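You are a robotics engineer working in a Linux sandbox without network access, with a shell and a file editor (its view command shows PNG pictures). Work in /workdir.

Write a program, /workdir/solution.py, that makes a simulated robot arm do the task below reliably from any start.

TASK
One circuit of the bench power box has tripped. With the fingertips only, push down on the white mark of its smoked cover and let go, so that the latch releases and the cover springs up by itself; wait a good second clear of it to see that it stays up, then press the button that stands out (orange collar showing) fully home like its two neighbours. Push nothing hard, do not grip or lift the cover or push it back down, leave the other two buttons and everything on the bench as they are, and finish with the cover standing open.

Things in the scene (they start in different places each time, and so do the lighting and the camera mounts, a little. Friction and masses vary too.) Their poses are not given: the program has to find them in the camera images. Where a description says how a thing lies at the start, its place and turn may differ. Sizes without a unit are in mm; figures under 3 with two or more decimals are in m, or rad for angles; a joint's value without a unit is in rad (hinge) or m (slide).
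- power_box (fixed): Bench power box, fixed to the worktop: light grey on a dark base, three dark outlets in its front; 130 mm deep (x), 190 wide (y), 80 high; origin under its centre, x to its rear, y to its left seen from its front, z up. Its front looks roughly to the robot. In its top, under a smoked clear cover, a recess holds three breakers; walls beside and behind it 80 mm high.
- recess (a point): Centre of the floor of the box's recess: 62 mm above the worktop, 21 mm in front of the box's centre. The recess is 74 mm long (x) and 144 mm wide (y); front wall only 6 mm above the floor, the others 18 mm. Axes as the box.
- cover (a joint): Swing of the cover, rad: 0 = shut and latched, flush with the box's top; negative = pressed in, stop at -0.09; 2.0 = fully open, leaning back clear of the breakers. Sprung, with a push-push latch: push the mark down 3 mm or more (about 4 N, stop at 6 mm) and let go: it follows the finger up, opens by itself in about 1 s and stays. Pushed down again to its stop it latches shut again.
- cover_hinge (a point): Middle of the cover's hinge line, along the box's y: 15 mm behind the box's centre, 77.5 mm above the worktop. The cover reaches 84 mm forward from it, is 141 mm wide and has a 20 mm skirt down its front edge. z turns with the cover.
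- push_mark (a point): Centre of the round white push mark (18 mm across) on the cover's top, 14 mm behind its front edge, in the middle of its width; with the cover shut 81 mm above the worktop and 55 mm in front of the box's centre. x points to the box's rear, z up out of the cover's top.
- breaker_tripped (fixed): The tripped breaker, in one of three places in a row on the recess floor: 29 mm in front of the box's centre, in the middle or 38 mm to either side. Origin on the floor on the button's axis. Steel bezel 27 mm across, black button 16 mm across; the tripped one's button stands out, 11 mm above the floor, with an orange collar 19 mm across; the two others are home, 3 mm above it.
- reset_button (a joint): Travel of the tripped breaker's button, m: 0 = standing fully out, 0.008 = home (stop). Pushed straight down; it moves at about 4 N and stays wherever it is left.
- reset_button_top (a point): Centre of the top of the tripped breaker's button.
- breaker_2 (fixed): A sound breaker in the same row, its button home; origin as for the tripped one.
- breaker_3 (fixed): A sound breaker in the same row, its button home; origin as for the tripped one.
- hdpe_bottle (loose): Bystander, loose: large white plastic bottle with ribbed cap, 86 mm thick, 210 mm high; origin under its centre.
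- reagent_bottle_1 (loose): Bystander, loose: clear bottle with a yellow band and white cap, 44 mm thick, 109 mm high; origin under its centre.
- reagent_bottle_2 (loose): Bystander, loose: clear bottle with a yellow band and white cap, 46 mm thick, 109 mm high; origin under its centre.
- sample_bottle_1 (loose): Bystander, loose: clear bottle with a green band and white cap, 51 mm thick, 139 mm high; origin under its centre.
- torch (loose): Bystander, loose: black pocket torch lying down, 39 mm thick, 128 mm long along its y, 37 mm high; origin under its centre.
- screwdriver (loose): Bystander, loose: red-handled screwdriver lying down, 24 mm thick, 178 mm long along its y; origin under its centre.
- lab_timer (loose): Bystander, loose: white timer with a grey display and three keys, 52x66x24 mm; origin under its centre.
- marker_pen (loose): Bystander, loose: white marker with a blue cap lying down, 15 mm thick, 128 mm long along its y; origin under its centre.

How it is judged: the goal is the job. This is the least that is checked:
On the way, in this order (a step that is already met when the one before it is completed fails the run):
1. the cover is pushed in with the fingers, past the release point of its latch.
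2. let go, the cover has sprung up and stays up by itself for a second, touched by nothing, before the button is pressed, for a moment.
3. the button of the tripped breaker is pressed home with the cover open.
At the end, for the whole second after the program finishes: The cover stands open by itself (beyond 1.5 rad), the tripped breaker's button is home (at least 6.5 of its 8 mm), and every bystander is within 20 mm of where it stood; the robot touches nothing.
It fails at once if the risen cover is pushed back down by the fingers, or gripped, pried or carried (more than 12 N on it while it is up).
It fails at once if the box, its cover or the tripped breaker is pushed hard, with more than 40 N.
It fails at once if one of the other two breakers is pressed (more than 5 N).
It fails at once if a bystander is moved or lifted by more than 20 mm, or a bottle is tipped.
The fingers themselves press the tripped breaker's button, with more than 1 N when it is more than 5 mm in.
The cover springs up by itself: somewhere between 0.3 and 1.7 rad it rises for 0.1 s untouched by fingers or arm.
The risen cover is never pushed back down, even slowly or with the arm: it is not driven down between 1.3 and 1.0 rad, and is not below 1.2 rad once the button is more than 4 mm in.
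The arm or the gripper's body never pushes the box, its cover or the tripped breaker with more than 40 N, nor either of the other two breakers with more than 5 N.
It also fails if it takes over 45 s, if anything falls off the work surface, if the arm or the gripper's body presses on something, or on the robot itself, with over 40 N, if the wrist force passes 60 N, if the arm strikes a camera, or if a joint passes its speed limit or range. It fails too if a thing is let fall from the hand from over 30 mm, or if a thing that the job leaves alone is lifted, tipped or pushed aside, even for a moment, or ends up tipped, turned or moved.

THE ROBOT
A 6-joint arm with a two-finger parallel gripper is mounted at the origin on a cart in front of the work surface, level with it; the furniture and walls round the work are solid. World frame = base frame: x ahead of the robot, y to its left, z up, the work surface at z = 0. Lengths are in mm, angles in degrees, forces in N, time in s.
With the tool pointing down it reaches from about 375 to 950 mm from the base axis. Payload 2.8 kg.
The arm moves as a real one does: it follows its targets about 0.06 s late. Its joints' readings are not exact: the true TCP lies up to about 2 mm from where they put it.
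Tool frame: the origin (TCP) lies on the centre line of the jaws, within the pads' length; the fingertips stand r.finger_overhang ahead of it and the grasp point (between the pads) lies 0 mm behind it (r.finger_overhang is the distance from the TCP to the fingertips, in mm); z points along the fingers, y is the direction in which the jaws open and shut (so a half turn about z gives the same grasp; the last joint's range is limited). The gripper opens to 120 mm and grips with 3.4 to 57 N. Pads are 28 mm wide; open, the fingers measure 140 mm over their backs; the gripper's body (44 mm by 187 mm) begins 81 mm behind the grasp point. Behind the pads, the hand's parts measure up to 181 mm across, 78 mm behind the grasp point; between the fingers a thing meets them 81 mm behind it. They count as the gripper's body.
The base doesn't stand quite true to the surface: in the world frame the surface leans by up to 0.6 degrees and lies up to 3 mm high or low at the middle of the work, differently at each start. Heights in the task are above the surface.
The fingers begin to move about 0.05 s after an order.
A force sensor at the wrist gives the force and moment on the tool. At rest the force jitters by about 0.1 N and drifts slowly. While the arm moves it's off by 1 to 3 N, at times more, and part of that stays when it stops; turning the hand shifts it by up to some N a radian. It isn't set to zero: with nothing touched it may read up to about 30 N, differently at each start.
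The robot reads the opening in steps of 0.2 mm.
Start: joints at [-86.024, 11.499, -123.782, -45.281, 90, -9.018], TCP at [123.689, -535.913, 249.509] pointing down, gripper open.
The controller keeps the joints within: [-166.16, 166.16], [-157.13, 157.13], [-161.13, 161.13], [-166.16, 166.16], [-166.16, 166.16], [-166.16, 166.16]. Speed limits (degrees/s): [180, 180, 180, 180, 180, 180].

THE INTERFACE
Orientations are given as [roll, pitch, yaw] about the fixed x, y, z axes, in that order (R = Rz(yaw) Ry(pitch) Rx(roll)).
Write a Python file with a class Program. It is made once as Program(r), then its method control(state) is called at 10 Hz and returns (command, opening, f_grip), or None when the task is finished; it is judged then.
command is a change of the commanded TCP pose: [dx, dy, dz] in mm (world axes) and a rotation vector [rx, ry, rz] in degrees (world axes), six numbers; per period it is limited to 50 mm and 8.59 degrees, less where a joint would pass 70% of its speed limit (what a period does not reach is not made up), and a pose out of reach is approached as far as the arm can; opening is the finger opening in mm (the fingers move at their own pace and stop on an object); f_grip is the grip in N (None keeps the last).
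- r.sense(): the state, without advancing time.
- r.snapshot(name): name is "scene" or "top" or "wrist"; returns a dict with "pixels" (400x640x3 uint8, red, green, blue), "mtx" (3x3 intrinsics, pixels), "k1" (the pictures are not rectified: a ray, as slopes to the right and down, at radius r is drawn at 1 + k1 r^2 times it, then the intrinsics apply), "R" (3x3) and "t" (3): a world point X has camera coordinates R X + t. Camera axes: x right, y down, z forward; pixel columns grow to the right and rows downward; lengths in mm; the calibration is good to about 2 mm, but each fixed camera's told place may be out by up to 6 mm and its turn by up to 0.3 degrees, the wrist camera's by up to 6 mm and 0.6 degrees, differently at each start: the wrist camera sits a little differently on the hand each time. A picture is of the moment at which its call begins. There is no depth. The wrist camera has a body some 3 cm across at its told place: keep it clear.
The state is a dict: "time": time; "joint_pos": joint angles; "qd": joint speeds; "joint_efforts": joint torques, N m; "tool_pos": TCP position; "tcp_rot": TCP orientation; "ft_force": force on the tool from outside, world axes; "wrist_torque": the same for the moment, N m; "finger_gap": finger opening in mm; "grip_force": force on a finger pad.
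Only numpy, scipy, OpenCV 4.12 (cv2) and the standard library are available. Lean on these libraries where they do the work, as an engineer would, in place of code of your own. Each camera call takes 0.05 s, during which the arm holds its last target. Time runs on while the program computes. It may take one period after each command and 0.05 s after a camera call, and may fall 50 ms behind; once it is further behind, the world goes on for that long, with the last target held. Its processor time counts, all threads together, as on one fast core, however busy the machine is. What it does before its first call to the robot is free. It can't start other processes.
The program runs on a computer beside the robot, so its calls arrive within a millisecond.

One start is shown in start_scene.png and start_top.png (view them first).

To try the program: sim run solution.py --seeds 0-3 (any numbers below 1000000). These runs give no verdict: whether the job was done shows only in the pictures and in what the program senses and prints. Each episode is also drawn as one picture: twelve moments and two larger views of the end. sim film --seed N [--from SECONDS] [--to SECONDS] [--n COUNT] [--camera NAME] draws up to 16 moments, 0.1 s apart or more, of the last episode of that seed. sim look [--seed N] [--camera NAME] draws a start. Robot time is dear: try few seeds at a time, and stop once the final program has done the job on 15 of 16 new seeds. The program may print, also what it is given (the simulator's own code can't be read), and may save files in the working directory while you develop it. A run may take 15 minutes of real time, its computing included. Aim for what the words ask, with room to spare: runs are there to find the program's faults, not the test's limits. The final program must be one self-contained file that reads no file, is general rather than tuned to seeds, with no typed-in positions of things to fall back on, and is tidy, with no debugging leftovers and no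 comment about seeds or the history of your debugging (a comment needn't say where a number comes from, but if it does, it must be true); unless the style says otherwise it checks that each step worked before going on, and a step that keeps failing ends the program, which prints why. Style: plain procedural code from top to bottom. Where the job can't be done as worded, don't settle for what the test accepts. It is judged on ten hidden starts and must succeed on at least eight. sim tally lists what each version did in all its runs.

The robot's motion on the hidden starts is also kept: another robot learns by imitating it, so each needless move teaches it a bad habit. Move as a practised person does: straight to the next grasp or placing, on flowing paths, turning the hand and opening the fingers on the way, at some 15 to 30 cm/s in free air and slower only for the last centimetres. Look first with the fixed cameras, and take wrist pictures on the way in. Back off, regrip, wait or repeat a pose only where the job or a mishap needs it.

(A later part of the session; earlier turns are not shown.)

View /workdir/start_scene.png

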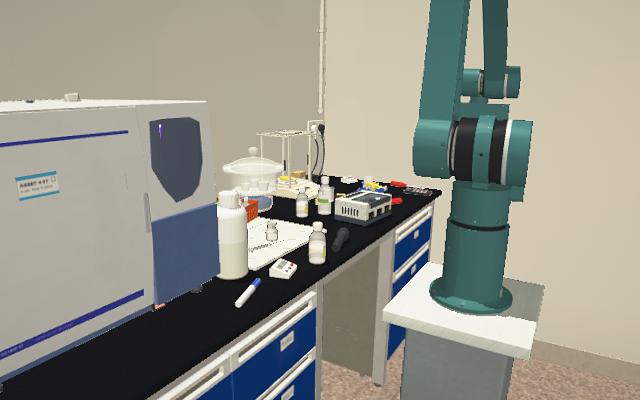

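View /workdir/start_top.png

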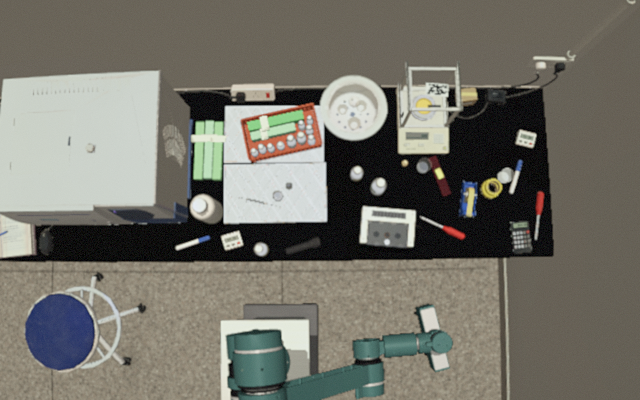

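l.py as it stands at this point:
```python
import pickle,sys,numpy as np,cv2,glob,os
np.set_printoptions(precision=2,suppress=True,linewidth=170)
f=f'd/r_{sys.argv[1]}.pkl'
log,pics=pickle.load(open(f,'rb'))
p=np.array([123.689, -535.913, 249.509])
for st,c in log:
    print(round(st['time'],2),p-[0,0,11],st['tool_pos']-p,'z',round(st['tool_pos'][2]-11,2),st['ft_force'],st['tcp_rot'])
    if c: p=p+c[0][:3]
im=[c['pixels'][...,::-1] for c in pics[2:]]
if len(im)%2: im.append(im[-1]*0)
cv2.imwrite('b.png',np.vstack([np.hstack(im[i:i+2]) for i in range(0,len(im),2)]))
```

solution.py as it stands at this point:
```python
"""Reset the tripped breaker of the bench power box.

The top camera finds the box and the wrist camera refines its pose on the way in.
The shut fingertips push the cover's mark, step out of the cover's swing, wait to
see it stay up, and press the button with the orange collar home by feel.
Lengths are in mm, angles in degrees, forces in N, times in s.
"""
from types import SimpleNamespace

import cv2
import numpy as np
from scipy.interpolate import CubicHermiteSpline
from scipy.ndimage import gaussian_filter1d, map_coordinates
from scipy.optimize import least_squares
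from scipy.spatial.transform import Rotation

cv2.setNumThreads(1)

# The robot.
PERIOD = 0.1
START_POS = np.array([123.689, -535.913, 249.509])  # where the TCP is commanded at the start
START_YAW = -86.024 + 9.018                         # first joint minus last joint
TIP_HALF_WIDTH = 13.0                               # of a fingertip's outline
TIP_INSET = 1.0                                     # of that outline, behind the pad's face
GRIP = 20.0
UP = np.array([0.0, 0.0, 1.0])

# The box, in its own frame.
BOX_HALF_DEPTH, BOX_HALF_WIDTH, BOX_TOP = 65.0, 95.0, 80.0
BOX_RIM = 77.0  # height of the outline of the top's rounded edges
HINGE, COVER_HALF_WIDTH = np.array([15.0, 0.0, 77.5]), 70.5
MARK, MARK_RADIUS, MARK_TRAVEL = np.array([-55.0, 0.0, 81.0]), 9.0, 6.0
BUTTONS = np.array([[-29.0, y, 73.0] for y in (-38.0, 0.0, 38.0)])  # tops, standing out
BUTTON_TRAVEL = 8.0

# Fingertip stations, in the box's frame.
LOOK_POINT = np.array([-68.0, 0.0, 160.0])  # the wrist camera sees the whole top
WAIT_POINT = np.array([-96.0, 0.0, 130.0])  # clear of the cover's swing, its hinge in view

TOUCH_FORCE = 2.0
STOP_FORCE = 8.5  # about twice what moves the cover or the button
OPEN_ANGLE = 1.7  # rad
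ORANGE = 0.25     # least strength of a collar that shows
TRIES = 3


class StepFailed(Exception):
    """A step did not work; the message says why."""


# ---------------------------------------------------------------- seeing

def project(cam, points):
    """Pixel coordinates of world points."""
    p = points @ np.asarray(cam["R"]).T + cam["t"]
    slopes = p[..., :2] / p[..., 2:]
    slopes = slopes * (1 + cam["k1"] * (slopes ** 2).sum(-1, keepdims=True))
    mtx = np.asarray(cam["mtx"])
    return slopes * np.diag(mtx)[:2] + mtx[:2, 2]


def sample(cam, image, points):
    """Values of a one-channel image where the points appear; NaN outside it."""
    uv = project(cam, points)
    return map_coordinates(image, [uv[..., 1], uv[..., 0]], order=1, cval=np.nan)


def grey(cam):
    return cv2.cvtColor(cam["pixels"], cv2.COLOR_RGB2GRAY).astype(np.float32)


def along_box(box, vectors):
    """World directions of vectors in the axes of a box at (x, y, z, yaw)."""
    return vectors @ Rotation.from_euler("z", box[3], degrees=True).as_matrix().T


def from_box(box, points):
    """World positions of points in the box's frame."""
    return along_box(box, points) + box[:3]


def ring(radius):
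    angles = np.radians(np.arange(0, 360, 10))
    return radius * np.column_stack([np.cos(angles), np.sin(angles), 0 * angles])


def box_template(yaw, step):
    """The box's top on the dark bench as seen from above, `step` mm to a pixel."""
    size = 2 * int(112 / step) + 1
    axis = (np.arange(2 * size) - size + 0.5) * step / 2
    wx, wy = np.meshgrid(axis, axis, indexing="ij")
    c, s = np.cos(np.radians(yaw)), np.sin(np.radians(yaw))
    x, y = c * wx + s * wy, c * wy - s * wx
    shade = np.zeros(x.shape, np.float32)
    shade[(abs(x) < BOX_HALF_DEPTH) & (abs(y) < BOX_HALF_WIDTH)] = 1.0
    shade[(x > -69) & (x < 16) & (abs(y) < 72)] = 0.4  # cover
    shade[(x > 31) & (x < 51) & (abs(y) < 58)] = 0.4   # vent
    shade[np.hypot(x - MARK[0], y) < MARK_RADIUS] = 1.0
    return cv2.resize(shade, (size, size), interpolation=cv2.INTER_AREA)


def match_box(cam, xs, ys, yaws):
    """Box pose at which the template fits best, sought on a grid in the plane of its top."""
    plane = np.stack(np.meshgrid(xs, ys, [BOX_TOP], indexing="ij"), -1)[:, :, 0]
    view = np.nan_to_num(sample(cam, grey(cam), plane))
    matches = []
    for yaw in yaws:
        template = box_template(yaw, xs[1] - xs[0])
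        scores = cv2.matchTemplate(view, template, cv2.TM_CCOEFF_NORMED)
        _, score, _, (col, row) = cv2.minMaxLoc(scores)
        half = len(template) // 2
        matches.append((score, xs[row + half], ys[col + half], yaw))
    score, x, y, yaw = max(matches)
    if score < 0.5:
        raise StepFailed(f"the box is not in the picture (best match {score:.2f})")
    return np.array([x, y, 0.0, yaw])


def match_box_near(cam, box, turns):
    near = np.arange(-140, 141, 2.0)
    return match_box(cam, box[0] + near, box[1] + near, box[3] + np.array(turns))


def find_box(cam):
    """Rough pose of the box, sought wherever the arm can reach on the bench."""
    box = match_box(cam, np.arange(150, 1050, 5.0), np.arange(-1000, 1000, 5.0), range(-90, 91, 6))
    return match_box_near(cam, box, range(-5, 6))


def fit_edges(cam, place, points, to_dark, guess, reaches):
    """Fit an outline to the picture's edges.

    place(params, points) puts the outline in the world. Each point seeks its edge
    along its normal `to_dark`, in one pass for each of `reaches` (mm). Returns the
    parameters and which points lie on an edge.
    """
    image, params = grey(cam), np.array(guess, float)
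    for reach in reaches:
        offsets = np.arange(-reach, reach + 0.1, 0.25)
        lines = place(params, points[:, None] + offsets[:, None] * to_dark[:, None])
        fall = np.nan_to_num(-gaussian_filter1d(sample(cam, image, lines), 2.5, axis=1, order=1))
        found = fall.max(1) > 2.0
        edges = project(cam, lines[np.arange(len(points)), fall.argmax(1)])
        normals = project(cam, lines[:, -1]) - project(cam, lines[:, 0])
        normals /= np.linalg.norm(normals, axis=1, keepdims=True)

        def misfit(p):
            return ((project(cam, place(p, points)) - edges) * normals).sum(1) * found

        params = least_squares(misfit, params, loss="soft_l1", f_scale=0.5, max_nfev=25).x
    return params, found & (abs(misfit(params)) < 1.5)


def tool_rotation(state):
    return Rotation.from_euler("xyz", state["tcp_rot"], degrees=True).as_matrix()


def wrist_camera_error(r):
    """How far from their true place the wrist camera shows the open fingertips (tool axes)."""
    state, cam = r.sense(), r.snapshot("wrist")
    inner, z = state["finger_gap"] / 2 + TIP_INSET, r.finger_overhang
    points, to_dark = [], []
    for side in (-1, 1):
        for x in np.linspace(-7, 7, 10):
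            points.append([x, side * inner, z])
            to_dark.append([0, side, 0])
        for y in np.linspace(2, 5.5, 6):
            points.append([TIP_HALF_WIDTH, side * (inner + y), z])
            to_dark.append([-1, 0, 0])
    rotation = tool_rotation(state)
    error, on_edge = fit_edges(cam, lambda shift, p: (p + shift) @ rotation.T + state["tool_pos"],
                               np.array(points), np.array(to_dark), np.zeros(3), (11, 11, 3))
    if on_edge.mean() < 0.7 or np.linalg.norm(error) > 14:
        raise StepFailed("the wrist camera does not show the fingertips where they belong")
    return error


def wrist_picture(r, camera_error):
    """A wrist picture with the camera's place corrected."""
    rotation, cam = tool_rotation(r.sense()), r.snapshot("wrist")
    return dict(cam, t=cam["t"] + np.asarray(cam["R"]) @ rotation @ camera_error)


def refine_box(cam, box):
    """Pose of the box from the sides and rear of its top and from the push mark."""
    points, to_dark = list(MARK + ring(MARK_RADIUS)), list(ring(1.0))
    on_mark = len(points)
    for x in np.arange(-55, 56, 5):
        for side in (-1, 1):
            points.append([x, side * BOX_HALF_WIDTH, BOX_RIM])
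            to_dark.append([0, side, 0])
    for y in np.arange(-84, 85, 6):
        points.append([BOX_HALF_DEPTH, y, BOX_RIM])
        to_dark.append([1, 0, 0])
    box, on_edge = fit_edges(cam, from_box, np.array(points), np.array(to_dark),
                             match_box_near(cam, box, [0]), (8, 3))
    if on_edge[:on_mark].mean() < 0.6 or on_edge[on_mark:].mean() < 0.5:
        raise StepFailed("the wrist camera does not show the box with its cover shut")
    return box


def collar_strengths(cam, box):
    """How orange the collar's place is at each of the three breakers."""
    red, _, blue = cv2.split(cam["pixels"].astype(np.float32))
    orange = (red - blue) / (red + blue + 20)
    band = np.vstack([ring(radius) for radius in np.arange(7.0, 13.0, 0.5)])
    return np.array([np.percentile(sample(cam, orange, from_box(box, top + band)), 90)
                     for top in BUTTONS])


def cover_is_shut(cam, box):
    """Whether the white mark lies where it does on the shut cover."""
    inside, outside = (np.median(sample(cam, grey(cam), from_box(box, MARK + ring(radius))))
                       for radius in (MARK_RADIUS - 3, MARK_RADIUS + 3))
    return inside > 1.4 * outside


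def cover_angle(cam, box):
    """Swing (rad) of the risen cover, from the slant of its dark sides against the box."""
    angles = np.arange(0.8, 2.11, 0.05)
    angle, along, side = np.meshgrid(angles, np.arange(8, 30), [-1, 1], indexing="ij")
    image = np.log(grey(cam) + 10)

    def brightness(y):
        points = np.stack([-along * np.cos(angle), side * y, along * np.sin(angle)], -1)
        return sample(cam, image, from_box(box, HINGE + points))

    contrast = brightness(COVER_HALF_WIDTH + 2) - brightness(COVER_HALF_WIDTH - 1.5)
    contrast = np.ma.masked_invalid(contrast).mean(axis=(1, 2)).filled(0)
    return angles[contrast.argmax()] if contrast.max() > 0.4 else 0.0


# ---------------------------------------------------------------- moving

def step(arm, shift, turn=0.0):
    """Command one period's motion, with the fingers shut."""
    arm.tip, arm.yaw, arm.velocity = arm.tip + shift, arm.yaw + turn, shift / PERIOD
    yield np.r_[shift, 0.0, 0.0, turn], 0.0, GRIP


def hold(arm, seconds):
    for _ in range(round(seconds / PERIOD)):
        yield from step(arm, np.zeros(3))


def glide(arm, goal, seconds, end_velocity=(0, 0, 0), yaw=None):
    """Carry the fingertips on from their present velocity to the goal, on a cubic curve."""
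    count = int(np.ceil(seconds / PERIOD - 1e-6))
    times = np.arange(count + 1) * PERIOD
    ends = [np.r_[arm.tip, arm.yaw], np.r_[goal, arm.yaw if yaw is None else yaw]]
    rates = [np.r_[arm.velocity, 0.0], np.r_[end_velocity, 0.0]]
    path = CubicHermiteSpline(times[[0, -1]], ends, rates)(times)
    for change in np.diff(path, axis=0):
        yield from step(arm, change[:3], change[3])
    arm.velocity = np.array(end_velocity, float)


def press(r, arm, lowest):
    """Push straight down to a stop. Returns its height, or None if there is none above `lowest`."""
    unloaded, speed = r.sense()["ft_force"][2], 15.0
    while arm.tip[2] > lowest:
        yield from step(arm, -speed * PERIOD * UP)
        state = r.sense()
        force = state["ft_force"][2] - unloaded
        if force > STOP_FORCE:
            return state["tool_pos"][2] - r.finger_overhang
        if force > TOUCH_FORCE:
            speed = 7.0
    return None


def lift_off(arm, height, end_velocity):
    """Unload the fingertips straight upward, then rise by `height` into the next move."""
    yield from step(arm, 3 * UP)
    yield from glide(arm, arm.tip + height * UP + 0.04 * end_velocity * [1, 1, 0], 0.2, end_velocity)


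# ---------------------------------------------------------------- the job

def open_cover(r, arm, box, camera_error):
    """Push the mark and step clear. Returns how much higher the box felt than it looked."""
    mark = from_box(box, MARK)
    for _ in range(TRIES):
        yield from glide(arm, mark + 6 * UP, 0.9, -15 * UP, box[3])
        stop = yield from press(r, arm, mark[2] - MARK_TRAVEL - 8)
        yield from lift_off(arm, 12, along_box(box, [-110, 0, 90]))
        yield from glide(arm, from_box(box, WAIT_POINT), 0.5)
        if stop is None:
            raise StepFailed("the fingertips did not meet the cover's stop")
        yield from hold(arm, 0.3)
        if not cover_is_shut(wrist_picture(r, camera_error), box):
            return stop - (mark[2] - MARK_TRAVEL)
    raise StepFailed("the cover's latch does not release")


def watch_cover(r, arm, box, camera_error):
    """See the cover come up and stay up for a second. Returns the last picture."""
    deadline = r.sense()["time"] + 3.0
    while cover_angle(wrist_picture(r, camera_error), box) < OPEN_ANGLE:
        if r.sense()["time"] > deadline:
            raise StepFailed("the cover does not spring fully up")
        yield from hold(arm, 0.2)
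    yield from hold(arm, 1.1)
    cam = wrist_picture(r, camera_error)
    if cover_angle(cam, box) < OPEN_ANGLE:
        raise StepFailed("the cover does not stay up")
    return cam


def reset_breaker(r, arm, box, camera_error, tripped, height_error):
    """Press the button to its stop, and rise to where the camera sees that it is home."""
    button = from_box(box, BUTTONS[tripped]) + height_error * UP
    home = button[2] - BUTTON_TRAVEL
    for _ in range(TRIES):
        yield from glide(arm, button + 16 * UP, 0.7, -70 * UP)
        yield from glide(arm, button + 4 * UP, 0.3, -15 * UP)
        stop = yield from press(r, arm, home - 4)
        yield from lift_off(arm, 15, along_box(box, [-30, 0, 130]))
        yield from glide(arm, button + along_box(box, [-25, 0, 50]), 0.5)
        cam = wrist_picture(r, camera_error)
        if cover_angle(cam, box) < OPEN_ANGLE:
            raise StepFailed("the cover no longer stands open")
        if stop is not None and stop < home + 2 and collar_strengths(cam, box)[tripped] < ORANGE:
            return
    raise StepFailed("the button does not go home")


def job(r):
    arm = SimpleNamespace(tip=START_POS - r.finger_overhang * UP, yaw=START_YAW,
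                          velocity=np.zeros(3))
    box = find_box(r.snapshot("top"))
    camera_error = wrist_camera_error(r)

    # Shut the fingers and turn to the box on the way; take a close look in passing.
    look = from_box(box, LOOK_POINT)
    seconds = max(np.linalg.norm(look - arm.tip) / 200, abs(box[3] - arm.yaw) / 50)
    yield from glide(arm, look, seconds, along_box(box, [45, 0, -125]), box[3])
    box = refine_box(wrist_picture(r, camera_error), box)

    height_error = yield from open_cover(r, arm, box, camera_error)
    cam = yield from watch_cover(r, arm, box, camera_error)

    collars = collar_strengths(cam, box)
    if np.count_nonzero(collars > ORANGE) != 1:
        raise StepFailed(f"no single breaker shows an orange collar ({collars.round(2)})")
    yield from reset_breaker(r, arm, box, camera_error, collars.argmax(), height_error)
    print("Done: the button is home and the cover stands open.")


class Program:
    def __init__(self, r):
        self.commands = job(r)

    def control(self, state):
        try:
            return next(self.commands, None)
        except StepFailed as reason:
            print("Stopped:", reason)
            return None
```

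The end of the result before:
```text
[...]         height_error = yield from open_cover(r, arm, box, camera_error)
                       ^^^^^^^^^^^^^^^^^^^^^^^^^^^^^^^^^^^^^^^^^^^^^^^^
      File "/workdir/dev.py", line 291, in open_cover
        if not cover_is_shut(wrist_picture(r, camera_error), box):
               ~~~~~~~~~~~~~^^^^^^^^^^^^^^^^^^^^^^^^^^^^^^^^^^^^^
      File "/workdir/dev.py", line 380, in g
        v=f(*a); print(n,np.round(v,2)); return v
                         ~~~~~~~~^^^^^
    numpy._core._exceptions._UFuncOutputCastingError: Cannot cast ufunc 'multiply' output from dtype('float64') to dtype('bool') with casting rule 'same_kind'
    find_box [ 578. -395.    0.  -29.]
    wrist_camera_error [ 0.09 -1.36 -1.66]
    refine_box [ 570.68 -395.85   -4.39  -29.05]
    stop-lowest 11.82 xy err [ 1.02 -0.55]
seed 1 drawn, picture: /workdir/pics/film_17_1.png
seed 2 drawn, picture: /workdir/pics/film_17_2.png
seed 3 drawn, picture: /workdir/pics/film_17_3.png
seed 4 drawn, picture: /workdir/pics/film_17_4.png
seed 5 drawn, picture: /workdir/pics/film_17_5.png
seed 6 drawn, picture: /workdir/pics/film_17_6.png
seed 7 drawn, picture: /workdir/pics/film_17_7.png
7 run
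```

```bash
cd /workdir; sed -i 's/np.round(v,2)); return v/np.round(np.array(v,float),2)); return v/' wrap.txt; sed -i "s/^BOX_RIM = .*/BOX_RIM = 73.5  # effective height of the outline that the top's rounded edges show/" solution.py; cat solution.py wrap.txt > dev.py; sim run dev.py --seeds 5-7 | cut -c1-150;  python3 l.py $(ls -t d/r_* | head -1 | cut -c5-9) | tail -n +22
```

View /workdir/b.png

```text
seed 5: ran (11.15 s)
  peaks (forces smoothed over 0.04 s; joint_speed as a share of its limit): {'wrist_N': 20.15, 'joint_speed': 0.17}
  printed:
    find_box [ 480. -348.    0.  -17.]
    wrist_camera_error [4.15 1.74 2.25]
    refine_box [ 480.45 -350.02   -3.12  -16.93]
    stop-lowest 8.68 xy err [0.3  0.04]
    cover_is_shut 0.0
    cover_angle 1.75
    cover_angle 2.0
    collar_strengths [0.58 0.04 0.04]
    stop-lowest 4.03 xy err [0.05 0.02]
    cover_angle 2.05
    collar_strengths [0.05 0.05 0.05]
    Done: the button is home and the cover stands open.
    log c2dd5
seed 6: ran (10.85 s)
  peaks (forces smoothed over 0.04 s; joint_speed as a share of its limit): {'wrist_N': 17.58, 'joint_speed': 0.19}
  printed:
    find_box [ 472. -403.    0.   -5.]
    wrist_camera_error [ 0.26  1.93 -4.37]
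    refine_box [ 465.85 -400.84    1.37   -5.37]
    stop-lowest 8.95 xy err [ 0.54 -0.01]
    cover_is_shut 0.0
    cover_angle 1.8
    cover_angle 2.05
    collar_strengths [0.01 0.58 0.01]
    stop-lowest 4.4 xy err [-0.15 -0.11]
    cover_angle 2.05
    collar_strengths [0.01 0.01 0.01]
    Done: the button is home and the cover stands open.
    log 3cad2
seed 7: ran (11.45 s)
  peaks (forces smoothed over 0.04 s; joint_speed as a share of its limit): {'wrist_N': 17.56, 'joint_speed': 0.17}
  printed:
    find_box [ 578. -395.    0.  -29.]
    wrist_camera_error [ 0.09 -1.36 -1.66]
    refine_box [ 570.98 -395.99   -1.41  -29.09]
    stop-lowest 8.9 xy err [ 0.53 -0.31]
    cover_is_shut 0.0
    cover_angle 1.8
    cover_angle 2.1
    collar_strengths [0.65 0.03 0.03]
    stop-lowest 4.04 xy err [0.15 0.07]
    cover_angle 2.0
    collar_strengths [0.03 0.03 0.03]
    Done: the button is home and the cover stands open.
    log f2ecc
seed 5 drawn, picture: /workdir/pics/film_20_5.png
seed 6 drawn, picture: /workdir/pics/film_20_6.png
seed 7 drawn, picture: /workdir/pics/film_20_7.png
3 run
2.2 [ 512.57 -361.09  171.86] [-6.48  2.56  6.92] z 178.78 [ 0.17 -4.56 -0.45] [-179.97    0.07  -29.62]
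2.3 [ 518.53 -362.03  160.  ] [-4.38  3.75  7.63] z 167.63 [ 0.89 -4.06  0.31] [-179.97    0.07  -29.04]
2.45 [ 521.79 -364.    147.72] [-1.98  2.75  8.87] z 156.59 [ 2.41 -4.04  3.8 ] [179.98  -0.15 -28.89]
2.55 [ 523.84 -365.58  136.  ] [-1.34  1.42  7.45] z 143.45 [-0.01 -5.39  0.86] [179.98  -0.06 -28.91]
2.65 [ 524.91 -366.81  125.04] [-1.29  1.66  4.94] z 129.99 [ 0.55 -5.1   0.87] [-179.97    0.13  -28.91]
2.75 [ 525.22 -367.73  115.02] [-0.11  1.41  4.57] z 119.59 [ 2.58 -5.14  0.61] [-179.98    0.06  -28.9 ]
2.85 [ 524.97 -368.39  106.13] [0.59 1.56 3.95] z 110.07 [ 1.1  -4.51 -0.16] [-179.99    0.06  -28.9 ]
2.95 [ 524.4  -368.83   98.55] [1.59 1.53 3.69] z 102.24 [ 0.41 -5.38  0.99] [179.99  -0.01 -28.91]
3.05 [ 523.72 -369.09   92.48] [2.68 1.51 3.5 ] z 95.98 [ 0.86 -4.47  0.15] [179.98  -0.09 -28.9 ]
3.15 [ 523.15 -369.22   88.09] [2.91 0.43 3.22] z 91.32 [ 1.17 -5.26  0.33] [179.95  -0.18 -28.98]
3.25 [ 522.91 -369.25   85.59] [ 2.64 -0.65  2.64] z 88.23 [ 0.28 -5.44  0.05] [179.94  -0.23 -29.02]
3.35 [ 522.91 -369.25   84.09] [ 2.04 -1.02  2.27] z 86.36 [ 0.66 -4.93  0.85] [179.94  -0.24 -29.06]
3.45 [ 522.91 -369.25   82.59] [ 1.18 -0.61  1.73] z 84.32 [ 0.69 -4.69  1.39] [179.96  -0.14 -29.08]
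3.55 [ 522.91 -369.25   81.09] [ 0.73 -0.45  1.44] z 82.53 [ 0.5  -4.34  0.8 ] [179.98  -0.1  -29.09]
3.65 [ 522.91 -369.25   79.59] [ 0.49 -0.35  1.25] z 80.84 [-0.24 -3.8   2.97] [179.98  -0.08 -29.09]
3.75 [ 522.91 -369.25   78.89] [ 0.45 -0.3   0.86] z 79.75 [-0.89 -3.92  3.81] [179.99  -0.08 -29.09]
3.85 [ 522.91 -369.25   78.19] [ 0.46 -0.29  1.01] z 79.2 [-1.06 -3.81  4.51] [179.98  -0.09 -29.08]
3.95 [ 522.91 -369.25   77.49] [ 0.44 -0.29  0.96] z 78.45 [-0.78 -4.12  4.5 ] [179.98  -0.09 -29.08]
4.05 [ 522.91 -369.25   76.79] [ 0.45 -0.28  0.89] z 77.68 [-0.08 -3.7   4.24] [179.98  -0.09 -29.08]
4.15 [ 522.91 -369.25   76.09] [ 0.43 -0.26  0.82] z 76.91 [-0.44 -4.45  4.59] [179.99  -0.08 -29.08]
4.25 [ 522.91 -369.25   75.39] [ 0.44 -0.24  0.79] z 76.18 [ 0.28 -4.75  4.26] [179.99  -0.08 -29.08]
4.35 [ 522.91 -369.25   74.69] [ 0.45 -0.25  0.78] z 75.47 [ 0.54 -4.74  4.69] [180.    -0.08 -29.08]
4.45 [ 522.91 -369.25   73.99] [ 0.46 -0.26  0.78] z 74.77 [ 1.28 -4.55  4.32] [180.    -0.08 -29.09]
4.55 [ 522.91 -369.25   73.29] [ 0.53 -0.31  1.2 ] z 74.49 [-2.27 -1.93 10.85] [179.97  -0.13 -29.08]
4.65 [ 522.91 -369.25   76.29] [ 0.54 -0.32 -1.8 ] z 74.49 [-2.65 -1.93 11.68] [179.97  -0.14 -29.08]
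4.75 [ 523.4  -369.51   80.79] [-0.06  0.07 -5.74] z 75.05 [ 2.57 -5.79  3.43] [-179.99   -0.09  -29.09]
4.85 [ 519.07 -367.11   88.29] [ 2.37 -1.28 -7.98] z 80.31 [ 2.09 -5.95  1.61] [-179.95    0.05  -29.09]
4.95 [ 509.59 -361.84   98.24] [ 4.55 -2.46 -8.35] z 89.89 [ 1.6  -5.62  2.09] [-179.95    0.13  -29.09]
5.05 [ 500.89 -356.99  108.96] [ 3.9  -2.04 -7.95] z 101.01 [ 1.15 -4.25  1.  ] [-179.96    0.1   -29.1 ]
5.15 [ 493.73 -353.01  118.73] [ 2.53 -1.15 -7.63] z 111.1 [ 1.37 -5.88 -0.13] [-179.94    0.19  -29.1 ]
5.25 [ 488.87 -350.31  125.84] [ 1.62 -0.74 -5.43] z 120.41 [ 1.91 -5.29  1.82] [-179.97    0.11  -29.1 ]
5.35 [ 487.09 -349.32  128.59] [ 0.64 -0.29 -1.77] z 126.82 [ 1.06 -5.79  0.76] [-180.     -0.02  -29.09]
5.45 [ 487.09 -349.32  128.59] [-0.14  0.07 -0.22] z 128.37 [ 1.07 -4.53  1.17] [-180.     -0.01  -29.09]
5.55 [ 487.09 -349.32  128.59] [-0.52  0.35 -0.75] z 127.84 [ 0.56 -4.48  0.43] [-179.98    0.09  -29.1 ]
5.65 [ 487.09 -349.32  128.59] [-0.44  0.25 -0.6 ] z 127.99 [ 0.49 -5.01  0.59] [-179.98    0.06  -29.1 ]
5.85 [ 487.09 -349.32  128.59] [-0.5   0.36 -0.72] z 127.87 [ 0.5  -4.7   0.87] [-179.98    0.08  -29.1 ]
5.95 [ 487.09 -349.32  128.59] [-0.4   0.24 -0.56] z 128.04 [ 0.39 -4.72  0.73] [-179.98    0.06  -29.1 ]
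6.05 [ 487.09 -349.32  128.59] [-0.45  0.28 -0.63] z 127.96 [ 0.8  -4.59  0.54] [-179.98    0.07  -29.1 ]
6.15 [ 487.09 -349.32  128.59] [-0.46  0.31 -0.65] z 127.94 [ 0.9  -4.52  0.72] [-179.98    0.07  -29.1 ]
6.25 [ 487.09 -349.32  128.59] [-0.41  0.26 -0.58] z 128.01 [ 0.6  -4.6   0.93] [-179.98    0.06  -29.1 ]
6.35 [ 487.09 -349.32  128.59] [-0.46  0.29 -0.63] z 127.96 [ 0.79 -4.85  0.87] [-179.98    0.07  -29.1 ]
6.45 [ 487.09 -349.32  128.59] [-0.45  0.28 -0.62] z 127.97 [ 0.66 -4.61  0.85] [-179.98    0.07  -29.1 ]
6.55 [ 487.09 -349.32  128.59] [-0.45  0.25 -0.39] z 128.2 [ 0.51 -4.56  0.77] [-179.99    0.05  -29.1 ]
6.65 [ 487.09 -349.32  128.59] [-0.31  0.13  0.03] z 128.62 [ 1.06 -4.63  1.38] [-180.      0.01  -29.1 ]
6.75 [ 487.09 -349.32  128.59] [-0.27  0.11  0.08] z 128.67 [ 0.54 -4.98  0.96] [-180.    -0.   -29.1]
6.85 [ 487.09 -349.32  128.59] [-0.33  0.18 -0.02] z 128.58 [ 0.76 -4.75  0.77] [-179.99    0.01  -29.1 ]
7.0 [ 489.31 -352.96  127.23] [-2.28  3.64  1.3 ] z 128.53 [-0.09 -4.21 -0.14] [-179.97    0.09  -29.04]
7.1 [ 495.03 -362.36  123.5 ] [-1.9   5.29  6.64] z 130.14 [ 0.46 -3.8   2.69] [179.91  -0.41 -28.99]
7.2 [ 502.86 -375.2   117.95] [-3.35  6.82  6.2 ] z 124.15 [ 0.48 -5.27  1.17] [179.94  -0.25 -29.03]
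7.3 [ 511.39 -389.2   111.13] [-3.82  7.13  6.42] z 117.55 [ 1.5  -5.05  2.39] [179.94  -0.22 -29.06]
7.4 [ 519.22 -402.05  103.58] [-3.48  6.21  6.58] z 110.16 [ 0.95 -5.12 -0.91] [179.94  -0.21 -29.08]
7.5 [ 524.94 -411.45   95.85] [-2.44  4.13  6.4 ] z 102.25 [-0.3  -5.12  0.47] [179.94  -0.19 -29.1 ]
7.6 [ 527.16 -415.09   88.49] [-1.12  1.33  5.28] z 93.76 [ 1.29 -4.03  1.85] [179.99   0.   -29.12]
7.7 [ 527.16 -415.09   82.6 ] [-1.52  1.38  1.63] z 84.23 [ 0.75 -4.14 -0.01] [-179.87    0.45  -29.1 ]
7.8 [ 527.16 -415.09   78.71] [-0.75  0.76  1.41] z 80.13 [ 0.82 -4.45  1.21] [-179.93    0.23  -29.09]
7.9 [ 527.16 -415.09   76.49] [-0.66  0.72  0.57] z 77.06 [ 0.47 -4.29  0.3 ] [-179.94    0.18  -29.08]
8.0 [ 527.16 -415.09   74.99] [-0.43  0.37  0.57] z 75.56 [ 0.34 -5.05  1.32] [-179.97    0.09  -29.09]
8.1 [ 527.16 -415.09   73.49] [-0.32  0.37  0.66] z 74.15 [ 0.52 -4.45  0.73] [-179.98    0.06  -29.08]
8.2 [ 527.16 -415.09   71.99] [-0.34  0.38  0.56] z 72.55 [ 0.48 -4.51  0.29] [-179.98    0.06  -29.08]
8.3 [ 527.16 -415.09   70.49] [-0.02  0.13  1.08] z 71.57 [-2.07 -2.54  4.58] [180.     0.   -29.07]
8.4 [ 527.16 -415.09   69.79] [0.07 0.06 0.54] z 70.33 [-1.58 -2.57  4.35] [-179.99   -0.01  -29.08]
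8.5 [ 527.16 -415.09   69.09] [0.07 0.07 0.52] z 69.61 [-1.69 -2.35  4.54] [-179.99   -0.01  -29.08]
8.6 [ 527.16 -415.09   68.39] [0.07 0.08 0.46] z 68.85 [-1.74 -2.4   5.07] [-179.99   -0.01  -29.07]
8.7 [ 527.16 -415.09   67.69] [0.08 0.08 0.43] z 68.11 [-1.62 -2.5   4.43] [-179.99   -0.01  -29.07]
8.8 [ 527.16 -415.09   66.99] [0.09 0.09 0.38] z 67.37 [-1.82 -2.46  4.56] [-179.99   -0.    -29.07]
8.9 [ 527.16 -415.09   66.29] [0.09 0.08 0.36] z 66.65 [-1.7  -2.38  4.54] [-179.99   -0.    -29.07]
9.0 [ 527.16 -415.09   65.59] [0.08 0.11 0.32] z 65.91 [-1.49 -1.91  4.51] [-179.99   -0.    -29.07]
9.1 [ 527.16 -415.09   64.89] [0.1  0.1  0.35] z 65.24 [-1.39 -2.26  3.97] [-179.99   -0.01  -29.07]
9.2 [ 527.16 -415.09   64.19] [0.12 0.09 0.46] z 64.65 [-3.36 -0.38  8.01] [-179.99   -0.02  -29.07]
9.3 [ 527.16 -415.09   63.49] [0.15 0.07 1.04] z 64.53 [-7.09  2.66 13.29] [179.99  -0.05 -29.06]
9.4 [ 527.16 -415.09   66.49] [ 0.17  0.05 -1.98] z 64.51 [-7.72  3.17 14.44] [179.98  -0.06 -29.06]
9.5 [ 527.29 -415.17   71.49] [ 0.06 -0.03 -6.5 ] z 64.99 [ 0.85 -5.43  0.2 ] [180.    -0.04 -29.08]
9.6 [ 526.11 -414.51   81.49] [  0.64  -0.08 -10.4 ] z 71.09 [-0.36 -2.71 -0.64] [-179.94    0.17  -29.08]
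9.7 [ 522.27 -412.37   94.07] [ 5.14 -4.25 -5.87] z 88.2 [ 0.51 -4.51  1.1 ] [179.86  -0.45 -29.09]
9.8 [ 516.9  -409.39  105.28] [ 6.2  -4.98 -3.41] z 101.87 [ 0.17 -4.47  0.34] [179.83  -0.57 -29.1 ]
9.9 [ 511.38 -406.31  114.3 ] [ 5.94 -4.84 -2.03] z 112.27 [ 1.77 -5.81  1.  ] [179.84  -0.55 -29.1 ]
10.0 [ 507.06 -403.91  120.3 ] [ 4.13 -3.3  -1.03] z 119.27 [ 1.3  -4.02  1.  ] [179.89  -0.37 -29.1 ]
10.1 [ 505.31 -402.94  122.49] [ 2.02 -1.74  0.59] z 123.08 [ 0.55 -4.7   1.06] [179.92  -0.26 -29.1 ]
```

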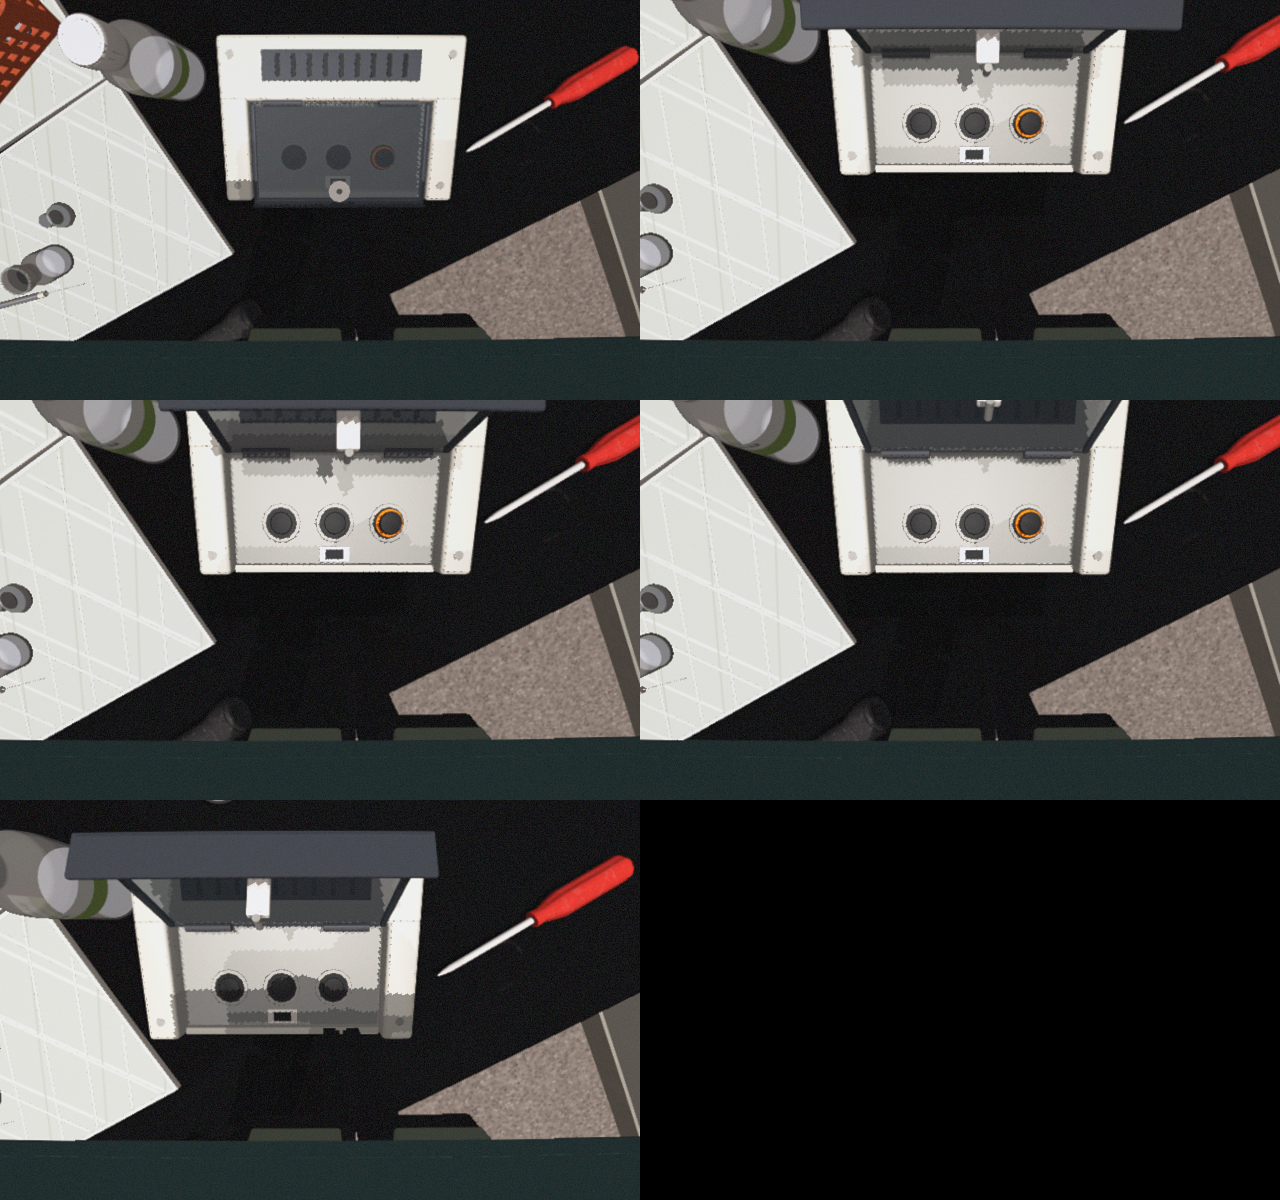

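```bash
cd /workdir; cat > ed.py <<'E'
s=open('solution.py').read()
def rep(a,b):
    global s
    assert s.count(a)==1,a
    s=s.replace(a,b)
a=s.index('def lift_off');b=s.index('def reset_breaker')
s=s[:a]+'''def lift_off(arm, shift, end_velocity):
    """Unload the fingertips straight upward, then curve by `shift` into the next move."""
    yield from step(arm, 3 * UP)
    yield from glide(arm, arm.tip + shift, 0.2, end_velocity)


# ---------------------------------------------------------------- the job

def open_cover(r, arm, box, camera_error):
    """Push the mark, step clear and see the cover rise.

    Returns how much higher the box felt than it looked.
    """
    mark = from_box(box, MARK)
    pressed = mark[2] - MARK_TRAVEL
    for _ in range(TRIES):
        yield from glide(arm, mark + 5 * UP, 0.9, -15 * UP, box[3])
        stop = yield from press(r, arm, pressed - 8)
        yield from lift_off(arm, along_box(box, [-7, 0, 13]), along_box(box, [-110, 0, 90]))
        yield from glide(arm, from_box(box, WAIT_POINT), 0.5)
        if stop is None:
            raise StepFailed("the fingertips did not meet the cover's stop")
        for _ in range(7):
            yield from hold(arm, 0.2)
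            cam = wrist_picture(r, camera_error)
            if cover_angle(cam, box) > OPEN_ANGLE:
                return stop - pressed
        if not cover_is_shut(cam, box):
            raise StepFailed("the cover does not spring fully up")
    raise StepFailed("the cover's latch does not release")


'''+s[b:]
rep("yield from lift_off(arm, 15, along_box(box, [-30, 0, 130]))","yield from lift_off(arm, along_box(box, [-2, 0, 15]), along_box(box, [-30, 0, 130]))")
rep('''    cam = yield from watch_cover(r, arm, box, camera_error)

''','''
    # Keep clear for a good second, then see that the cover is still up.
    yield from hold(arm, 1.1)
    cam = wrist_picture(r, camera_error)
    if cover_angle(cam, box) < OPEN_ANGLE:
        raise StepFailed("the cover does not stay up")

''')
rep("[45, 0, -125]","[35, 0, -125]")
rep("OPEN_ANGLE = 1.7  # rad","OPEN_ANGLE = 1.72  # rad")
rep('''TOUCH_FORCE = 2.0
STOP_FORCE = 8.5  #''','''TOUCH_FORCE = 2.0
STOP_FORCE = 8.5   #''')
rep("ORANGE = 0.25     #","ORANGE = 0.25      #")
open('solution.py','w').write(s)
E
python3 ed.py; cat solution.py wrap.txt > dev.py; cat >> dev.py <<'E'
_n=[0]; _p2=press
def press(r,arm,lowest):
    _n[0]+=1
    if _n[0] in (1,3):
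        yield from _p2(r,arm,lowest+(15 if _n[0]==1 else 8)); return arm.tip[2]
    return (yield from _p2(r,arm,lowest))
E
sim run dev.py --seeds 1 | cut -c1-150; python3 l.py $(ls -t d/r_* | head -1 | cut -c5-9) >/dev/null; python3 -c "
import cv2;a=cv2.imread('b.png');cv2.imwrite('b.png',cv2.resize(a,None,fx=.6,fy=.6))"
```

View /workdir/b.png

```text
seed 1: ran (16.65 s)
  peaks (forces smoothed over 0.04 s; joint_speed as a share of its limit): {'wrist_N': 15.02, 'joint_speed': 0.18}
  printed:
    find_box [ 475. -428.    0.  -10.]
    wrist_camera_error [-2.34 -3.97 -0.58]
    refine_box [ 477.19 -439.52   -0.56   -9.71]
    stop-lowest None xy err [0.52 0.28]
    cover_angle 0.0
    cover_angle 0.0
    cover_angle 0.0
    cover_angle 0.0
    cover_angle 0.0
    cover_angle 0.0
    cover_angle 0.0
    cover_is_shut 1.0
    stop-lowest 8.91 xy err [ 0.12 -0.2 ]
    cover_angle 0.0
    cover_angle 1.95
    cover_angle 2.05
    collar_strengths [0.06 0.06 0.54]
    stop-lowest None xy err [0.32 0.2 ]
    cover_angle 2.05
    stop-lowest 4.25 xy err [-0.04 -0.13]
    cover_angle 2.05
    collar_strengths [0.07 0.06 0.06]
    Done: the button is home and the cover stands open.
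    log 50344
seed 1 drawn, picture: /workdir/pics/film_21_1.png
1 run
```

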